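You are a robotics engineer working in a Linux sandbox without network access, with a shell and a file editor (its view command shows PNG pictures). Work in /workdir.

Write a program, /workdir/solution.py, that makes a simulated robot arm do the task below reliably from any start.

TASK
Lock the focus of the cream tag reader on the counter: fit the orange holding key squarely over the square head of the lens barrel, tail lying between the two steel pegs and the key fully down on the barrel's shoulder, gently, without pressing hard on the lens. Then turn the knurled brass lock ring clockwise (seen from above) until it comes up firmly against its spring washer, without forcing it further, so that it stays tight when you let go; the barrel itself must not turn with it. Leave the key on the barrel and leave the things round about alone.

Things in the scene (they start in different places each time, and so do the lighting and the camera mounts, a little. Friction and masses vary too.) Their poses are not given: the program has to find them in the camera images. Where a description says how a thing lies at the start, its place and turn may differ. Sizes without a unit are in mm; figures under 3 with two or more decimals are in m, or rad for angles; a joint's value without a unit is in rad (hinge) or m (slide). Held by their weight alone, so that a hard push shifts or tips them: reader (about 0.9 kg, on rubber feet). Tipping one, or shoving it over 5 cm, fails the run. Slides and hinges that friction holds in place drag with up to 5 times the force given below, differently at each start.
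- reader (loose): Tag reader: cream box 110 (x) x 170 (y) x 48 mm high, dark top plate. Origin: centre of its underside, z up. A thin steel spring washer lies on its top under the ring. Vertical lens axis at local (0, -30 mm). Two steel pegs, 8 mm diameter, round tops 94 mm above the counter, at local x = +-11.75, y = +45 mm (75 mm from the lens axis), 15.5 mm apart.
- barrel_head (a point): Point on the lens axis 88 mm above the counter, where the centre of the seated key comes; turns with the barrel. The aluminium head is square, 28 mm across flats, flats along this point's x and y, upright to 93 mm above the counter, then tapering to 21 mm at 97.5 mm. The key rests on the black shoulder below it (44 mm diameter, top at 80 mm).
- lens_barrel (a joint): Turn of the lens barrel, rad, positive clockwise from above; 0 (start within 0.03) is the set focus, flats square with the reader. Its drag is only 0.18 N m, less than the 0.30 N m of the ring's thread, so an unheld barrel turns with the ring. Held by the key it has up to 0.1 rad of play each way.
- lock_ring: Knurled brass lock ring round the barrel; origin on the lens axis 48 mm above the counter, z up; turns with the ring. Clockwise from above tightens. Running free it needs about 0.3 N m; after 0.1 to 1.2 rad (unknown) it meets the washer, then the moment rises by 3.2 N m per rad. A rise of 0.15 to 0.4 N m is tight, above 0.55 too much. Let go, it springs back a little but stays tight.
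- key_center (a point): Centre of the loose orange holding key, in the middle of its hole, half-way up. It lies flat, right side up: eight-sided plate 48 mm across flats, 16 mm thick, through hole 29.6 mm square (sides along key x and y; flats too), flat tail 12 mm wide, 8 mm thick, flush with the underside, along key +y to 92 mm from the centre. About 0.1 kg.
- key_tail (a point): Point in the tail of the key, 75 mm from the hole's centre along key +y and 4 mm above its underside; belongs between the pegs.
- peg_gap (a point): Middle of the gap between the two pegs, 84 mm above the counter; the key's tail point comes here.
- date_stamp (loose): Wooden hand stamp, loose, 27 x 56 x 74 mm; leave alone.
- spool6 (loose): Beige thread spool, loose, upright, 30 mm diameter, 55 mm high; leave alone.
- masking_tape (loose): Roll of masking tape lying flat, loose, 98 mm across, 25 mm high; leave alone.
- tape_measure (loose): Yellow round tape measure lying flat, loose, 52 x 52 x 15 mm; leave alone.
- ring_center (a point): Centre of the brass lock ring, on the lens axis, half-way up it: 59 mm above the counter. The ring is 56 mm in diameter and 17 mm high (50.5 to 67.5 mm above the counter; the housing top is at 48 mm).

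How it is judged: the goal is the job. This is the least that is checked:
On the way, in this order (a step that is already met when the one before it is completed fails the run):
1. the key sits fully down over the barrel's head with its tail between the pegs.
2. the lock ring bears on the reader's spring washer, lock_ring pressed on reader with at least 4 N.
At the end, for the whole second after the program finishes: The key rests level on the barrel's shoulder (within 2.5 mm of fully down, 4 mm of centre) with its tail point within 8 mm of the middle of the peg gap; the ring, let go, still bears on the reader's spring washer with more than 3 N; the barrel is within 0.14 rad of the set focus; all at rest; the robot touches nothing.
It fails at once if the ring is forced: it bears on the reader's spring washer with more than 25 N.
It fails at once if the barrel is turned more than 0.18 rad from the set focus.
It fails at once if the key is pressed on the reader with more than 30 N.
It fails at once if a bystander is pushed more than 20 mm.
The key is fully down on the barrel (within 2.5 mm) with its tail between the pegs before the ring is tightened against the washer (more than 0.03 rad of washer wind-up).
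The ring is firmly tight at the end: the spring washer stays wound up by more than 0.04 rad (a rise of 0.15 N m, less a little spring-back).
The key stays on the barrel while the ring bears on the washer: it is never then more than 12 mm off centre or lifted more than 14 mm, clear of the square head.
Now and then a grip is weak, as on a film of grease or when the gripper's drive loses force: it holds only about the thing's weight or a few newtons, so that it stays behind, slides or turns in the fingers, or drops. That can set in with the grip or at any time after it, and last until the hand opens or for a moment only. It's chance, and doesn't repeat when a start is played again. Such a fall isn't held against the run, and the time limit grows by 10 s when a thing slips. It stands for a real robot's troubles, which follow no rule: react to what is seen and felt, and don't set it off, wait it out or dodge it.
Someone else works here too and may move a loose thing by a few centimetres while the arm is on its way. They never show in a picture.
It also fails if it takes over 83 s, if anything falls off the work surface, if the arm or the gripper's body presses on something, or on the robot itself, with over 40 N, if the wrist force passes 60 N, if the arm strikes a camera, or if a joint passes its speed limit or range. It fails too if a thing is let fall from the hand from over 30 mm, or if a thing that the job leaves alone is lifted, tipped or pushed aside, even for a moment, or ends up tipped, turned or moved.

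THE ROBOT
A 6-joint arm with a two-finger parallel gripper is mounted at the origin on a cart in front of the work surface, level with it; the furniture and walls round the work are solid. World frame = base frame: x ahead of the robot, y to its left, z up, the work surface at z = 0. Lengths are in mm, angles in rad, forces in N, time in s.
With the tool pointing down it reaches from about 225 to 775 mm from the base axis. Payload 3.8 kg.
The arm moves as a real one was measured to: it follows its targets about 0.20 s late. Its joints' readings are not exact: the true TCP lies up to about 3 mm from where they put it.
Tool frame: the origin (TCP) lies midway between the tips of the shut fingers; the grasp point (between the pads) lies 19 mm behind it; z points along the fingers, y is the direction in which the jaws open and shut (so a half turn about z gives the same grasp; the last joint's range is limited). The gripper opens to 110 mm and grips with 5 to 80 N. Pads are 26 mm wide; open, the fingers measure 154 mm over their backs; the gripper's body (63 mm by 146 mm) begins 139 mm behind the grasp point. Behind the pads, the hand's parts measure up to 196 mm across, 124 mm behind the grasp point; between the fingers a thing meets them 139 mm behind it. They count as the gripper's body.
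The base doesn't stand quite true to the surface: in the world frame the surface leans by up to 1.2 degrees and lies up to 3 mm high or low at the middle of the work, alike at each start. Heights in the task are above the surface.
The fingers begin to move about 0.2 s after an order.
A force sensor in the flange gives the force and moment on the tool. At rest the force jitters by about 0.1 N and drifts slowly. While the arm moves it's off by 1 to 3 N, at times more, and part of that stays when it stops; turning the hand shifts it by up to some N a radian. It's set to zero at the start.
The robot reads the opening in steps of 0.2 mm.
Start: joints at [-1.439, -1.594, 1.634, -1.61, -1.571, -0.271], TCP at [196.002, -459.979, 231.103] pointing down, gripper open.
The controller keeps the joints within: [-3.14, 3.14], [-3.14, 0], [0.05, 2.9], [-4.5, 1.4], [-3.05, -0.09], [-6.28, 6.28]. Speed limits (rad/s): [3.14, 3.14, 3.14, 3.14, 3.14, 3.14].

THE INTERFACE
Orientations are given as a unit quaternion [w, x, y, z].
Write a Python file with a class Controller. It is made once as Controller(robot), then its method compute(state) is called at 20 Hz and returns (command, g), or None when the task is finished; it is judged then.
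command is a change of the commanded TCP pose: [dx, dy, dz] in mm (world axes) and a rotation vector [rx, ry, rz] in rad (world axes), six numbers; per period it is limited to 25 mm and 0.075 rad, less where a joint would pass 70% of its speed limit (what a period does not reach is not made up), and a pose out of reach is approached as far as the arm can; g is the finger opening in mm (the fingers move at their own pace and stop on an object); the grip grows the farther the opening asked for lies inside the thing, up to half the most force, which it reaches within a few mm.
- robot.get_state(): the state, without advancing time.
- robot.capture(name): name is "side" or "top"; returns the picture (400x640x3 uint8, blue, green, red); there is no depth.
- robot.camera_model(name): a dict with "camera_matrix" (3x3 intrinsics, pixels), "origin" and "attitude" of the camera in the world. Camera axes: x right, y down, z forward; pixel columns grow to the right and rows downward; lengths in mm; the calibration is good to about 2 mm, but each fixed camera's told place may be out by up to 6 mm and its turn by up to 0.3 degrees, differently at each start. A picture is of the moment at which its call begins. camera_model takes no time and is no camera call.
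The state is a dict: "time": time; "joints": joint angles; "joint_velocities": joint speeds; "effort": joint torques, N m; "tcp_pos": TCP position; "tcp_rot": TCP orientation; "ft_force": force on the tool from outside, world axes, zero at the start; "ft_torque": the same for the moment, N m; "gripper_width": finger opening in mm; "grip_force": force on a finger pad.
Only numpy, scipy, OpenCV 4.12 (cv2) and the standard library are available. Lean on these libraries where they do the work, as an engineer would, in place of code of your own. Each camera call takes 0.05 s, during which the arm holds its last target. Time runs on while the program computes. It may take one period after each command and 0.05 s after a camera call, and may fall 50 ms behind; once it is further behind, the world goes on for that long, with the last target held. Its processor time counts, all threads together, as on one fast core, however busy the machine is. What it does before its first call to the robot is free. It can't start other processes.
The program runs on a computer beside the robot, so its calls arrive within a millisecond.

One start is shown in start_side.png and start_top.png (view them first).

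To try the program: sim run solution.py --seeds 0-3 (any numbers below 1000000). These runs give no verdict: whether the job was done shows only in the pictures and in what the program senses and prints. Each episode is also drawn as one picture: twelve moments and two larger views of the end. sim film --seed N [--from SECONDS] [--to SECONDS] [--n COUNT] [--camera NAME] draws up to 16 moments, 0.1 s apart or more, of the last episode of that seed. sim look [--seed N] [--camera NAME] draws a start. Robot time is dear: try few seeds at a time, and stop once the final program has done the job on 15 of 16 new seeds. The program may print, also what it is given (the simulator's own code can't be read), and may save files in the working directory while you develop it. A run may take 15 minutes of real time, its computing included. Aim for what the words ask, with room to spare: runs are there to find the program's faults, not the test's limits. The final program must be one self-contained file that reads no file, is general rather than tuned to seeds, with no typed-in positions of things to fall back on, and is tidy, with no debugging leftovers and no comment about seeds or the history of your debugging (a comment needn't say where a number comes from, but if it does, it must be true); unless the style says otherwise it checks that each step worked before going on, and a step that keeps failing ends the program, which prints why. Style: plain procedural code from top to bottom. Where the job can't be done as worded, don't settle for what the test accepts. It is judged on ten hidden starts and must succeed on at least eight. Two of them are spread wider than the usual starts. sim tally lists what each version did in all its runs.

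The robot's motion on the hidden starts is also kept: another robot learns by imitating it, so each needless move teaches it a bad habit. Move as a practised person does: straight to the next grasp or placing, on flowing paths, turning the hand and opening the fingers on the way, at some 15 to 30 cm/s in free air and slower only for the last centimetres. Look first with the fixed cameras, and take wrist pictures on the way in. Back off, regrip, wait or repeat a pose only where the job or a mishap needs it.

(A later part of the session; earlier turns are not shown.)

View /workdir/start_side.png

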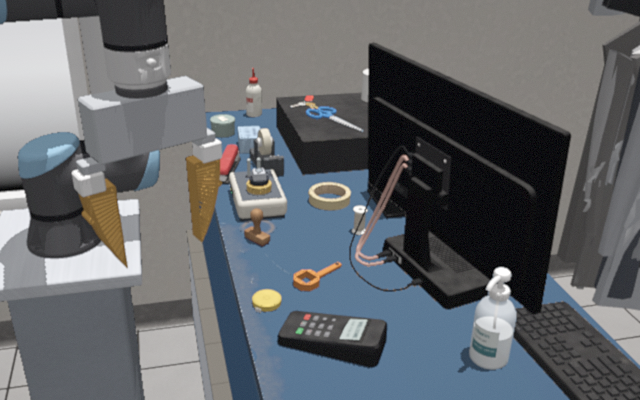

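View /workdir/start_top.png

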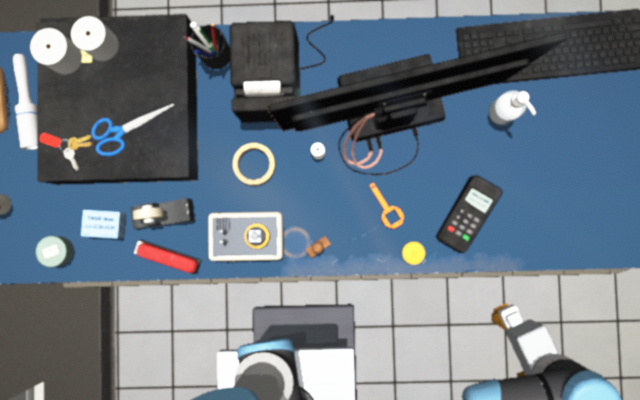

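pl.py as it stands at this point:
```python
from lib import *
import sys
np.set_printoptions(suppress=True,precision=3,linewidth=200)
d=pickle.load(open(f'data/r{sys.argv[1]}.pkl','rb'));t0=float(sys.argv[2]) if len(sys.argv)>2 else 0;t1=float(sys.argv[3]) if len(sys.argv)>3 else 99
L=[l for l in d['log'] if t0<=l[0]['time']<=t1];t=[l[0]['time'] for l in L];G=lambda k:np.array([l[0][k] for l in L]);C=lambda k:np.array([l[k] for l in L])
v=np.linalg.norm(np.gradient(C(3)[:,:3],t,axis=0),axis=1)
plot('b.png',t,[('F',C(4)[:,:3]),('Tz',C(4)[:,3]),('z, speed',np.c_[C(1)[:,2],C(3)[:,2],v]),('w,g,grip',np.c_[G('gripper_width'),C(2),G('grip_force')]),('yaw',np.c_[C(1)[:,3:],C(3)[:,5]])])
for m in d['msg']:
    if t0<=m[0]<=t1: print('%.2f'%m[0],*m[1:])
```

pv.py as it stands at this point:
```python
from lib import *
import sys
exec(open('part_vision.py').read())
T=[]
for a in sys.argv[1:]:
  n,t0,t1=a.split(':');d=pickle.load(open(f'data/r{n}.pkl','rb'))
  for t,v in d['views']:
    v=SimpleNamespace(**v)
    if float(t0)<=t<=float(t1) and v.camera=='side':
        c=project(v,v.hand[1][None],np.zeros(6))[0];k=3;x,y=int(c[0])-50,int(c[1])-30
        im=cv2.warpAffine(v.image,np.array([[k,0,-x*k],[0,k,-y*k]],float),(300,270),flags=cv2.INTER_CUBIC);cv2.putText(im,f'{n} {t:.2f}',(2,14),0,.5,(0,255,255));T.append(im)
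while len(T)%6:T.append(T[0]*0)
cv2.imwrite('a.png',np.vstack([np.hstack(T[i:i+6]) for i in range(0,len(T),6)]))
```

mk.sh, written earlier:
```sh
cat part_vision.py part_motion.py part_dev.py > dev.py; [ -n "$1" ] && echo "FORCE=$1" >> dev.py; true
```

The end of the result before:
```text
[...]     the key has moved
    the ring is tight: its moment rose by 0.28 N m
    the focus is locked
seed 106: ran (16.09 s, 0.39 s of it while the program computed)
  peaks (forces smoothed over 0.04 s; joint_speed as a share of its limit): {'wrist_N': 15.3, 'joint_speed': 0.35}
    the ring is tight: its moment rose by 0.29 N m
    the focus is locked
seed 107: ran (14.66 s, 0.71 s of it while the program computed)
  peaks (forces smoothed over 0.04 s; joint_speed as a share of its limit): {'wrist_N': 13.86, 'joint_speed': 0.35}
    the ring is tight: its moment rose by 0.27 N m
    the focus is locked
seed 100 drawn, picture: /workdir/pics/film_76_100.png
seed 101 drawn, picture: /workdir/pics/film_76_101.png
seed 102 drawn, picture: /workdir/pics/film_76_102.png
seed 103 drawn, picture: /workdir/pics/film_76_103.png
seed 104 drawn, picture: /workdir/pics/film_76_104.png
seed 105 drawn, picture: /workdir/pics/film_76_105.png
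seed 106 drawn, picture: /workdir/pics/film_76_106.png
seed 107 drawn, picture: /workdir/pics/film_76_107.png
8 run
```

```bash
cd /workdir; sh mk.sh; sim run dev.py --seeds 101,103 | tee out.txt | grep -E "seed|key is|log|slip"; for n in $(awk '$1=="log"{print $2}' out.txt); do python3 pl.py $n 3 9 | grep -E "held|slip|seated|find"; done; python3 pv.py $(awk '$1=="log"{print $2":4.5:8"}' out.txt)
```

View /workdir/a.png

View /workdir/pics/film_76_101.png

```text
seed 101: ran (15.71 s, 0.31 s of it while the program computed)
    log 3929_909
seed 103: ran (15.07 s, 0.33 s of it while the program computed)
    log 3986_1150
seed 101 drawn, picture: /workdir/pics/film_78_101.png
seed 103 drawn, picture: /workdir/pics/film_78_103.png
3.56 held 0.9795918367346939 [ 0.004  0.407 -2.85   0.008  0.     0.001]
3.86 held 0.9591836734693877 [ 0.013  0.388 -3.43   0.009  0.001  0.001]
4.16 held 1.0 [ 0.015  0.695 -2.386  0.005  0.001  0.002]
4.46 held 0.8863636363636364 [ 0.01  -0.268 -2.535  0.009  0.001  0.003]
4.76 held 0.9 [ 0.006 -0.345 -2.557  0.015  0.001  0.003]
5.06 held 1.0 [ 0.006  0.247 -2.622  0.006  0.001  0.003]
5.36 held 0.972972972972973 [-0.008  0.462 -2.054 -0.024  0.001  0.004]
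5.66 held 0.96 [ 0.     0.444 -2.377 -0.037  0.002  0.005]
5.96 held 1.0 [ 0.007  0.328 -2.748 -0.013  0.002  0.005]
6.26 held 0.96 [-0.003  0.458 -2.733 -0.     0.001  0.007]
6.56 held 0.92 [-0.001  0.393 -2.673 -0.     0.001  0.007]
8.21 seated -0.052378125491785 [-0.695  0.99   5.274  0.   ] [ 0.013  0.779 -0.052 -0.001  0.     0.001]
3.33 held 0.9848484848484849 [-0.    -0.222 -2.232  0.005  0.    -0.   ]
3.62 held 0.9692307692307692 [-0.003 -0.443 -2.16  -0.     0.001 -0.   ]
3.92 held 0.8333333333333334 [-0.005 -0.364 -1.31  -0.002  0.001  0.   ]
4.22 held 0.9193548387096774 [-0.008 -0.553 -1.622 -0.     0.     0.001]
4.53 held 1.0 [-0.016 -1.147 -1.2   -0.002  0.     0.003]
4.83 held 0.92 [-0.016 -0.312 -1.081  0.012  0.001  0.003]
5.12 held 1.0 [-0.016 -0.437 -1.043 -0.004  0.001  0.003]
5.42 held 0.972972972972973 [ 0.005 -0.182 -1.386 -0.013  0.001  0.001]
5.72 held 1.0 [ 0.02   0.075 -1.058 -0.016  0.001 -0.   ]
6.03 held 1.0 [ 0.027  0.137 -1.165  0.005  0.001  0.   ]
6.33 held 1.0 [ 0.029  0.192 -1.359  0.01   0.001  0.   ]
6.62 held 1.0 [ 0.029  0.21  -1.382  0.005  0.     0.   ]
8.22 seated 0.579519531603097 [-1.449  0.096  7.197 -0.009] [ 0.033  0.011  0.58  -0.    -0.    -0.   ]
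```

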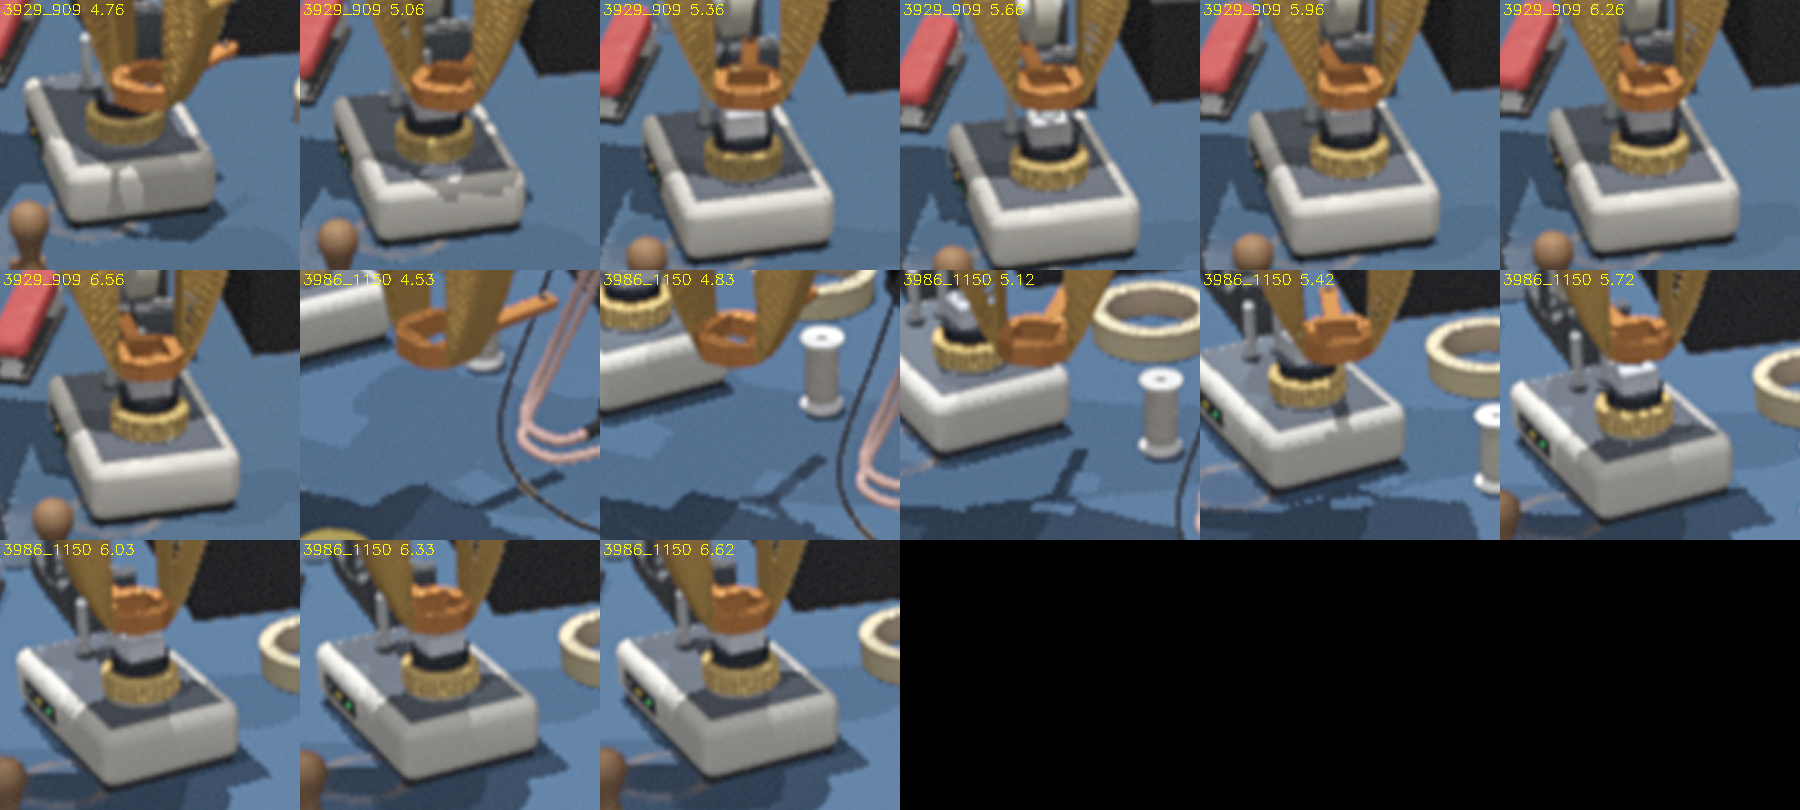

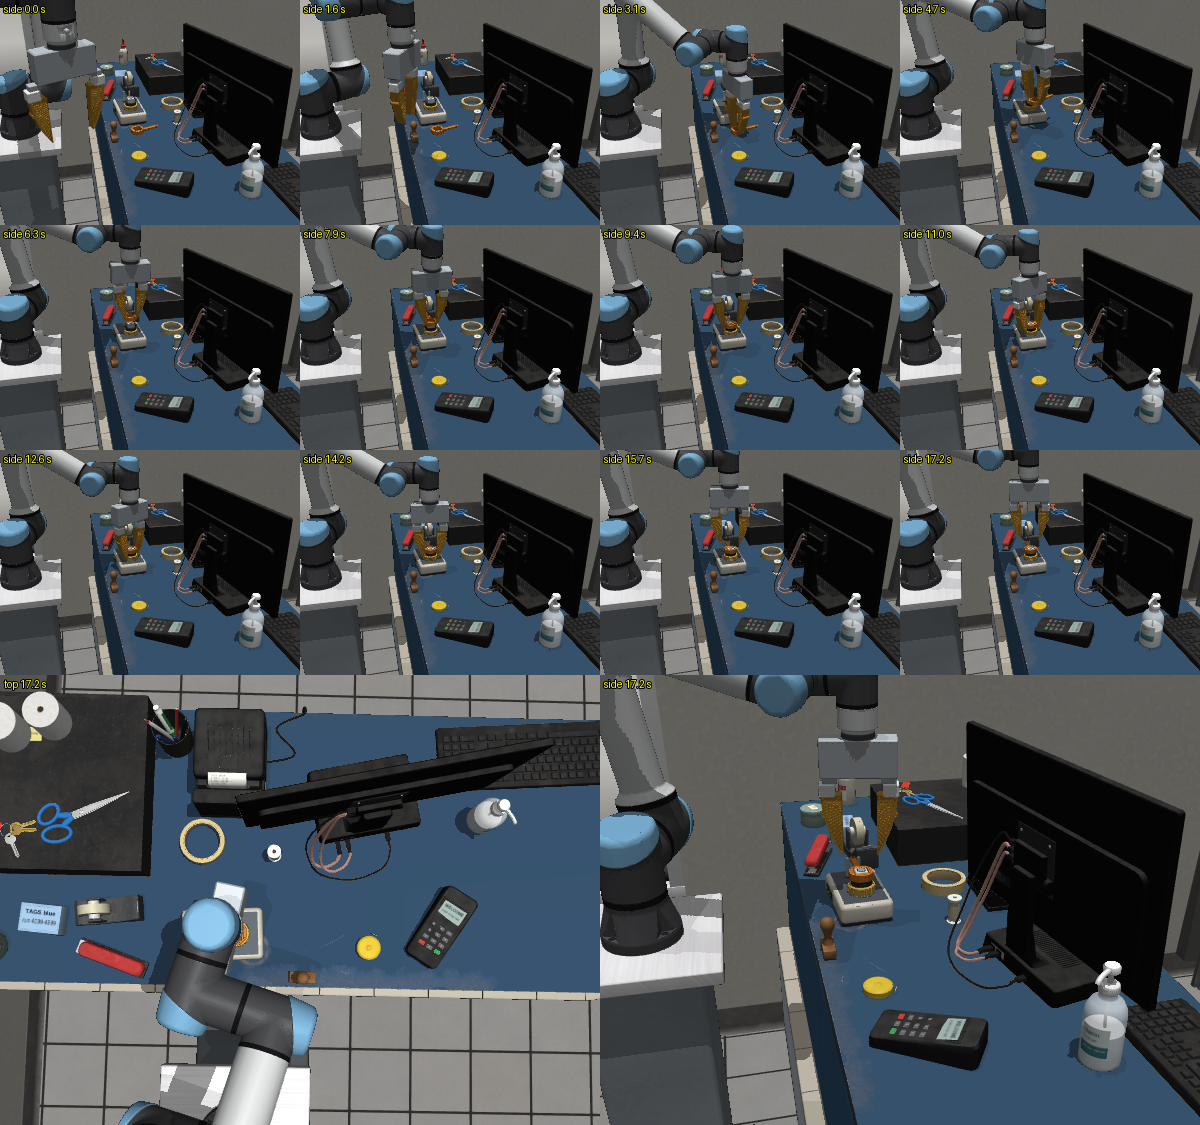

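```bash
cd /workdir; sim run solution.py --seeds 108-115 | grep -v -E "printed"; sim tally; grep -n -i -E "log\(|seed|pickle|open\(" solution.py; awk 'length>120' solution.py | wc -l
```

```text
seed 108: ran (14.47 s, 0.17 s of it while the program computed)
  peaks (forces smoothed over 0.04 s; joint_speed as a share of its limit): {'wrist_N': 13.92, 'joint_speed': 0.35}; upsets: ['holding_key was moved 27 mm at 1.4 s']
    the key has moved
    the ring is tight: its moment rose by 0.26 N m
    the focus is locked
seed 109: ran (15.88 s, 0.33 s of it while the program computed)
  peaks (forces smoothed over 0.04 s; joint_speed as a share of its limit): {'wrist_N': 14.68, 'joint_speed': 0.35}
    the ring is tight: its moment rose by 0.28 N m
    the focus is locked
seed 110: ran (14.98 s, 0.38 s of it while the program computed)
  peaks (forces smoothed over 0.04 s; joint_speed as a share of its limit): {'wrist_N': 15.0, 'joint_speed': 0.35}
    the ring is tight: its moment rose by 0.27 N m
    the focus is locked
seed 111: ran (14.63 s, 0.38 s of it while the program computed)
  peaks (forces smoothed over 0.04 s; joint_speed as a share of its limit): {'wrist_N': 14.73, 'joint_speed': 0.35}
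    the ring is tight: its moment rose by 0.27 N m
    the focus is locked
seed 112: ran (13.9 s, 0.3 s of it while the program computed)
  peaks (forces smoothed over 0.04 s; joint_speed as a share of its limit): {'wrist_N': 13.61, 'joint_speed': 0.35}
    the ring is tight: its moment rose by 0.28 N m
    the focus is locked
seed 113: ran (15.59 s, 0.29 s of it while the program computed)
  peaks (forces smoothed over 0.04 s; joint_speed as a share of its limit): {'wrist_N': 14.91, 'joint_speed': 0.35}
    the ring is tight: its moment rose by 0.28 N m
    the focus is locked
seed 114: ran (14.41 s, 0.31 s of it while the program computed)
  peaks (forces smoothed over 0.04 s; joint_speed as a share of its limit): {'wrist_N': 14.64, 'joint_speed': 0.35}
    the ring is tight: its moment rose by 0.27 N m
    the focus is locked
seed 115: ran (16.67 s, 0.37 s of it while the program computed)
  peaks (forces smoothed over 0.04 s; joint_speed as a share of its limit): {'wrist_N': 12.73, 'joint_speed': 0.35}
    the grip is weak: looking for the key again
    the ring is tight: its moment rose by 0.26 N m
    the focus is locked
seed 108 drawn, picture: /workdir/pics/film_86_108.png
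seed 109 drawn, picture: /workdir/pics/film_86_109.png
seed 110 drawn, picture: /workdir/pics/film_86_110.png
seed 111 drawn, picture: /workdir/pics/film_86_111.png
seed 112 drawn, picture: /workdir/pics/film_86_112.png
seed 113 drawn, picture: /workdir/pics/film_86_113.png
seed 114 drawn, picture: /workdir/pics/film_86_114.png
seed 115 drawn, picture: /workdir/pics/film_86_115.png
8 run
versions 1-3: 20 runs
version 4, dev.py: 2 runs, on seeds 0-1; peak wrist force 8 N, highest fall 0 mm, largest shift of a thing to be left alone 16 mm
version 5, dev.py: 8 runs, on seeds 0-7; peak wrist force 15 N, highest fall 0 mm, largest shift of a thing to be left alone 0 mm
version 6, dev.py: 8 runs, on seeds 20-27; peak wrist force 30 N, highest fall 79 mm, largest shift of a thing to be left alone 4 mm
version 7, dev.py: 12 runs, on seeds 30-41; peak wrist force 16 N, highest fall 0 mm, largest shift of a thing to be left alone 0 mm
version 8, dev.py: 2 runs, on seeds 31,40; peak wrist force 15 N, highest fall 15 mm, largest shift of a thing to be left alone 0 mm
version 9, dev.py: 3 runs, on seeds 50-52; peak wrist force 16 N, highest fall 0 mm, largest shift of a thing to be left alone 0 mm
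version 10, dev.py: 2 runs, on seeds 53-54; peak wrist force 16 N, highest fall 0 mm, largest shift of a thing to be left alone 0 mm
version 11, dev.py: 4 runs, on seeds 60-63; peak wrist force 15 N, highest fall 0 mm, largest shift of a thing to be left alone 0 mm
version 12, dev.py: 4 runs, on seeds 64-67; peak wrist force 16 N, highest fall 93 mm, largest shift of a thing to be left alone 0 mm
version 13, dev.py: 3 runs, on seeds 68-70; peak wrist force 16 N, highest fall 10 mm, largest shift of a thing to be left alone 0 mm
version 14, solution.py as it stands: 16 runs, on seeds 100-115; peak wrist force 15 N, highest fall 0 mm, largest shift of a thing to be left alone 0 mm
version 15, dev.py: 2 runs, on seeds 101,103; peak wrist force 16 N, highest fall 0 mm, largest shift of a thing to be left alone 0 mm
0
```

```bash
cd /workdir; python3 - <<'E'
import cv2,numpy as np,glob
T=[]
for s in range(100,116):
    im=cv2.imread(glob.glob(f'pics/film_*_{s}.png')[0] if s>107 else f'pics/film_76_{s}.png')
    c=cv2.resize(im[810:960,790:990],None,fx=2.2,fy=2.2,interpolation=cv2.INTER_CUBIC);cv2.putText(c,str(s),(4,18),0,.6,(0,255,255),2);T.append(c)
cv2.imwrite('a.png',np.vstack([np.hstack(T[i:i+4]) for i in range(0,16,4)]))
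E
```

View /workdir/a.png

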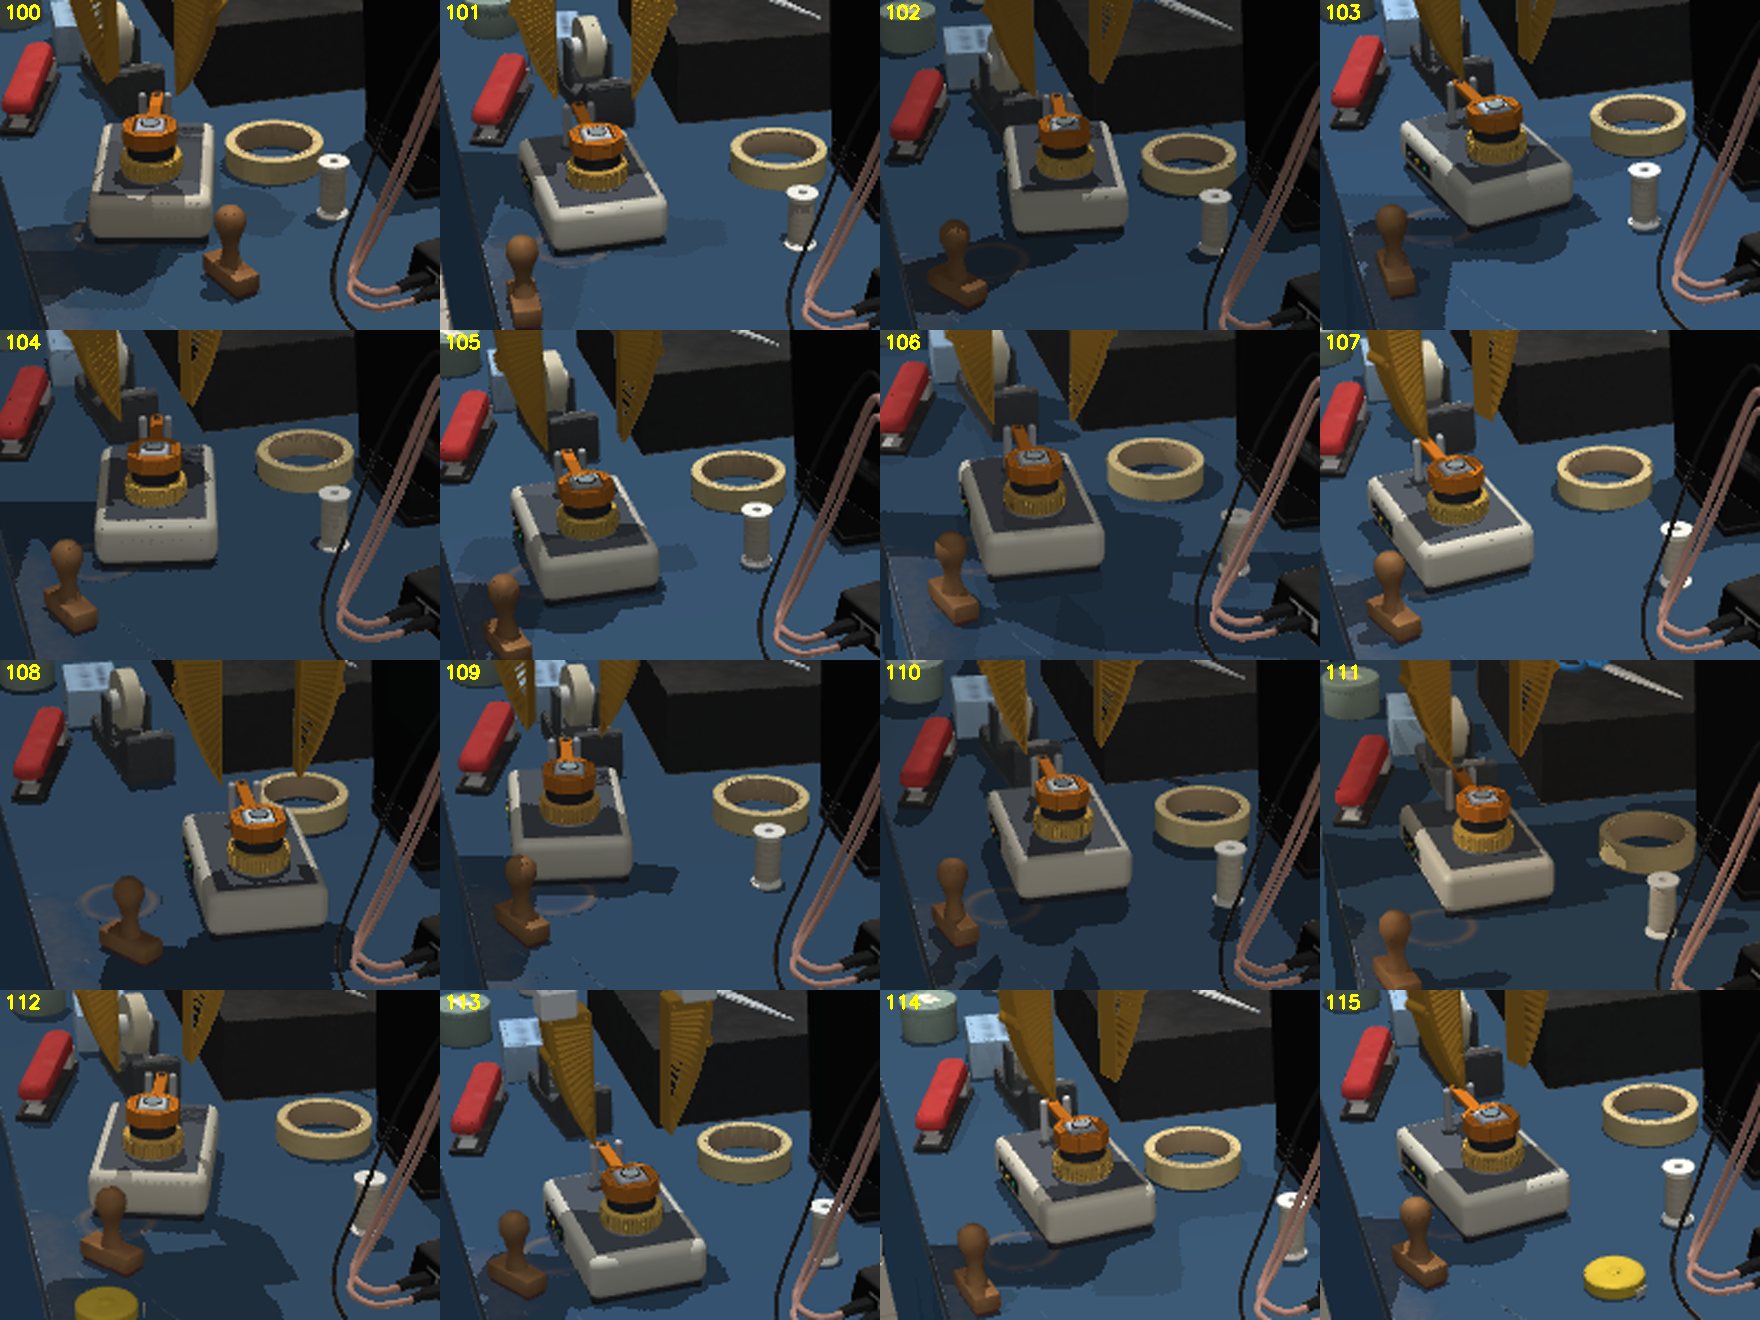

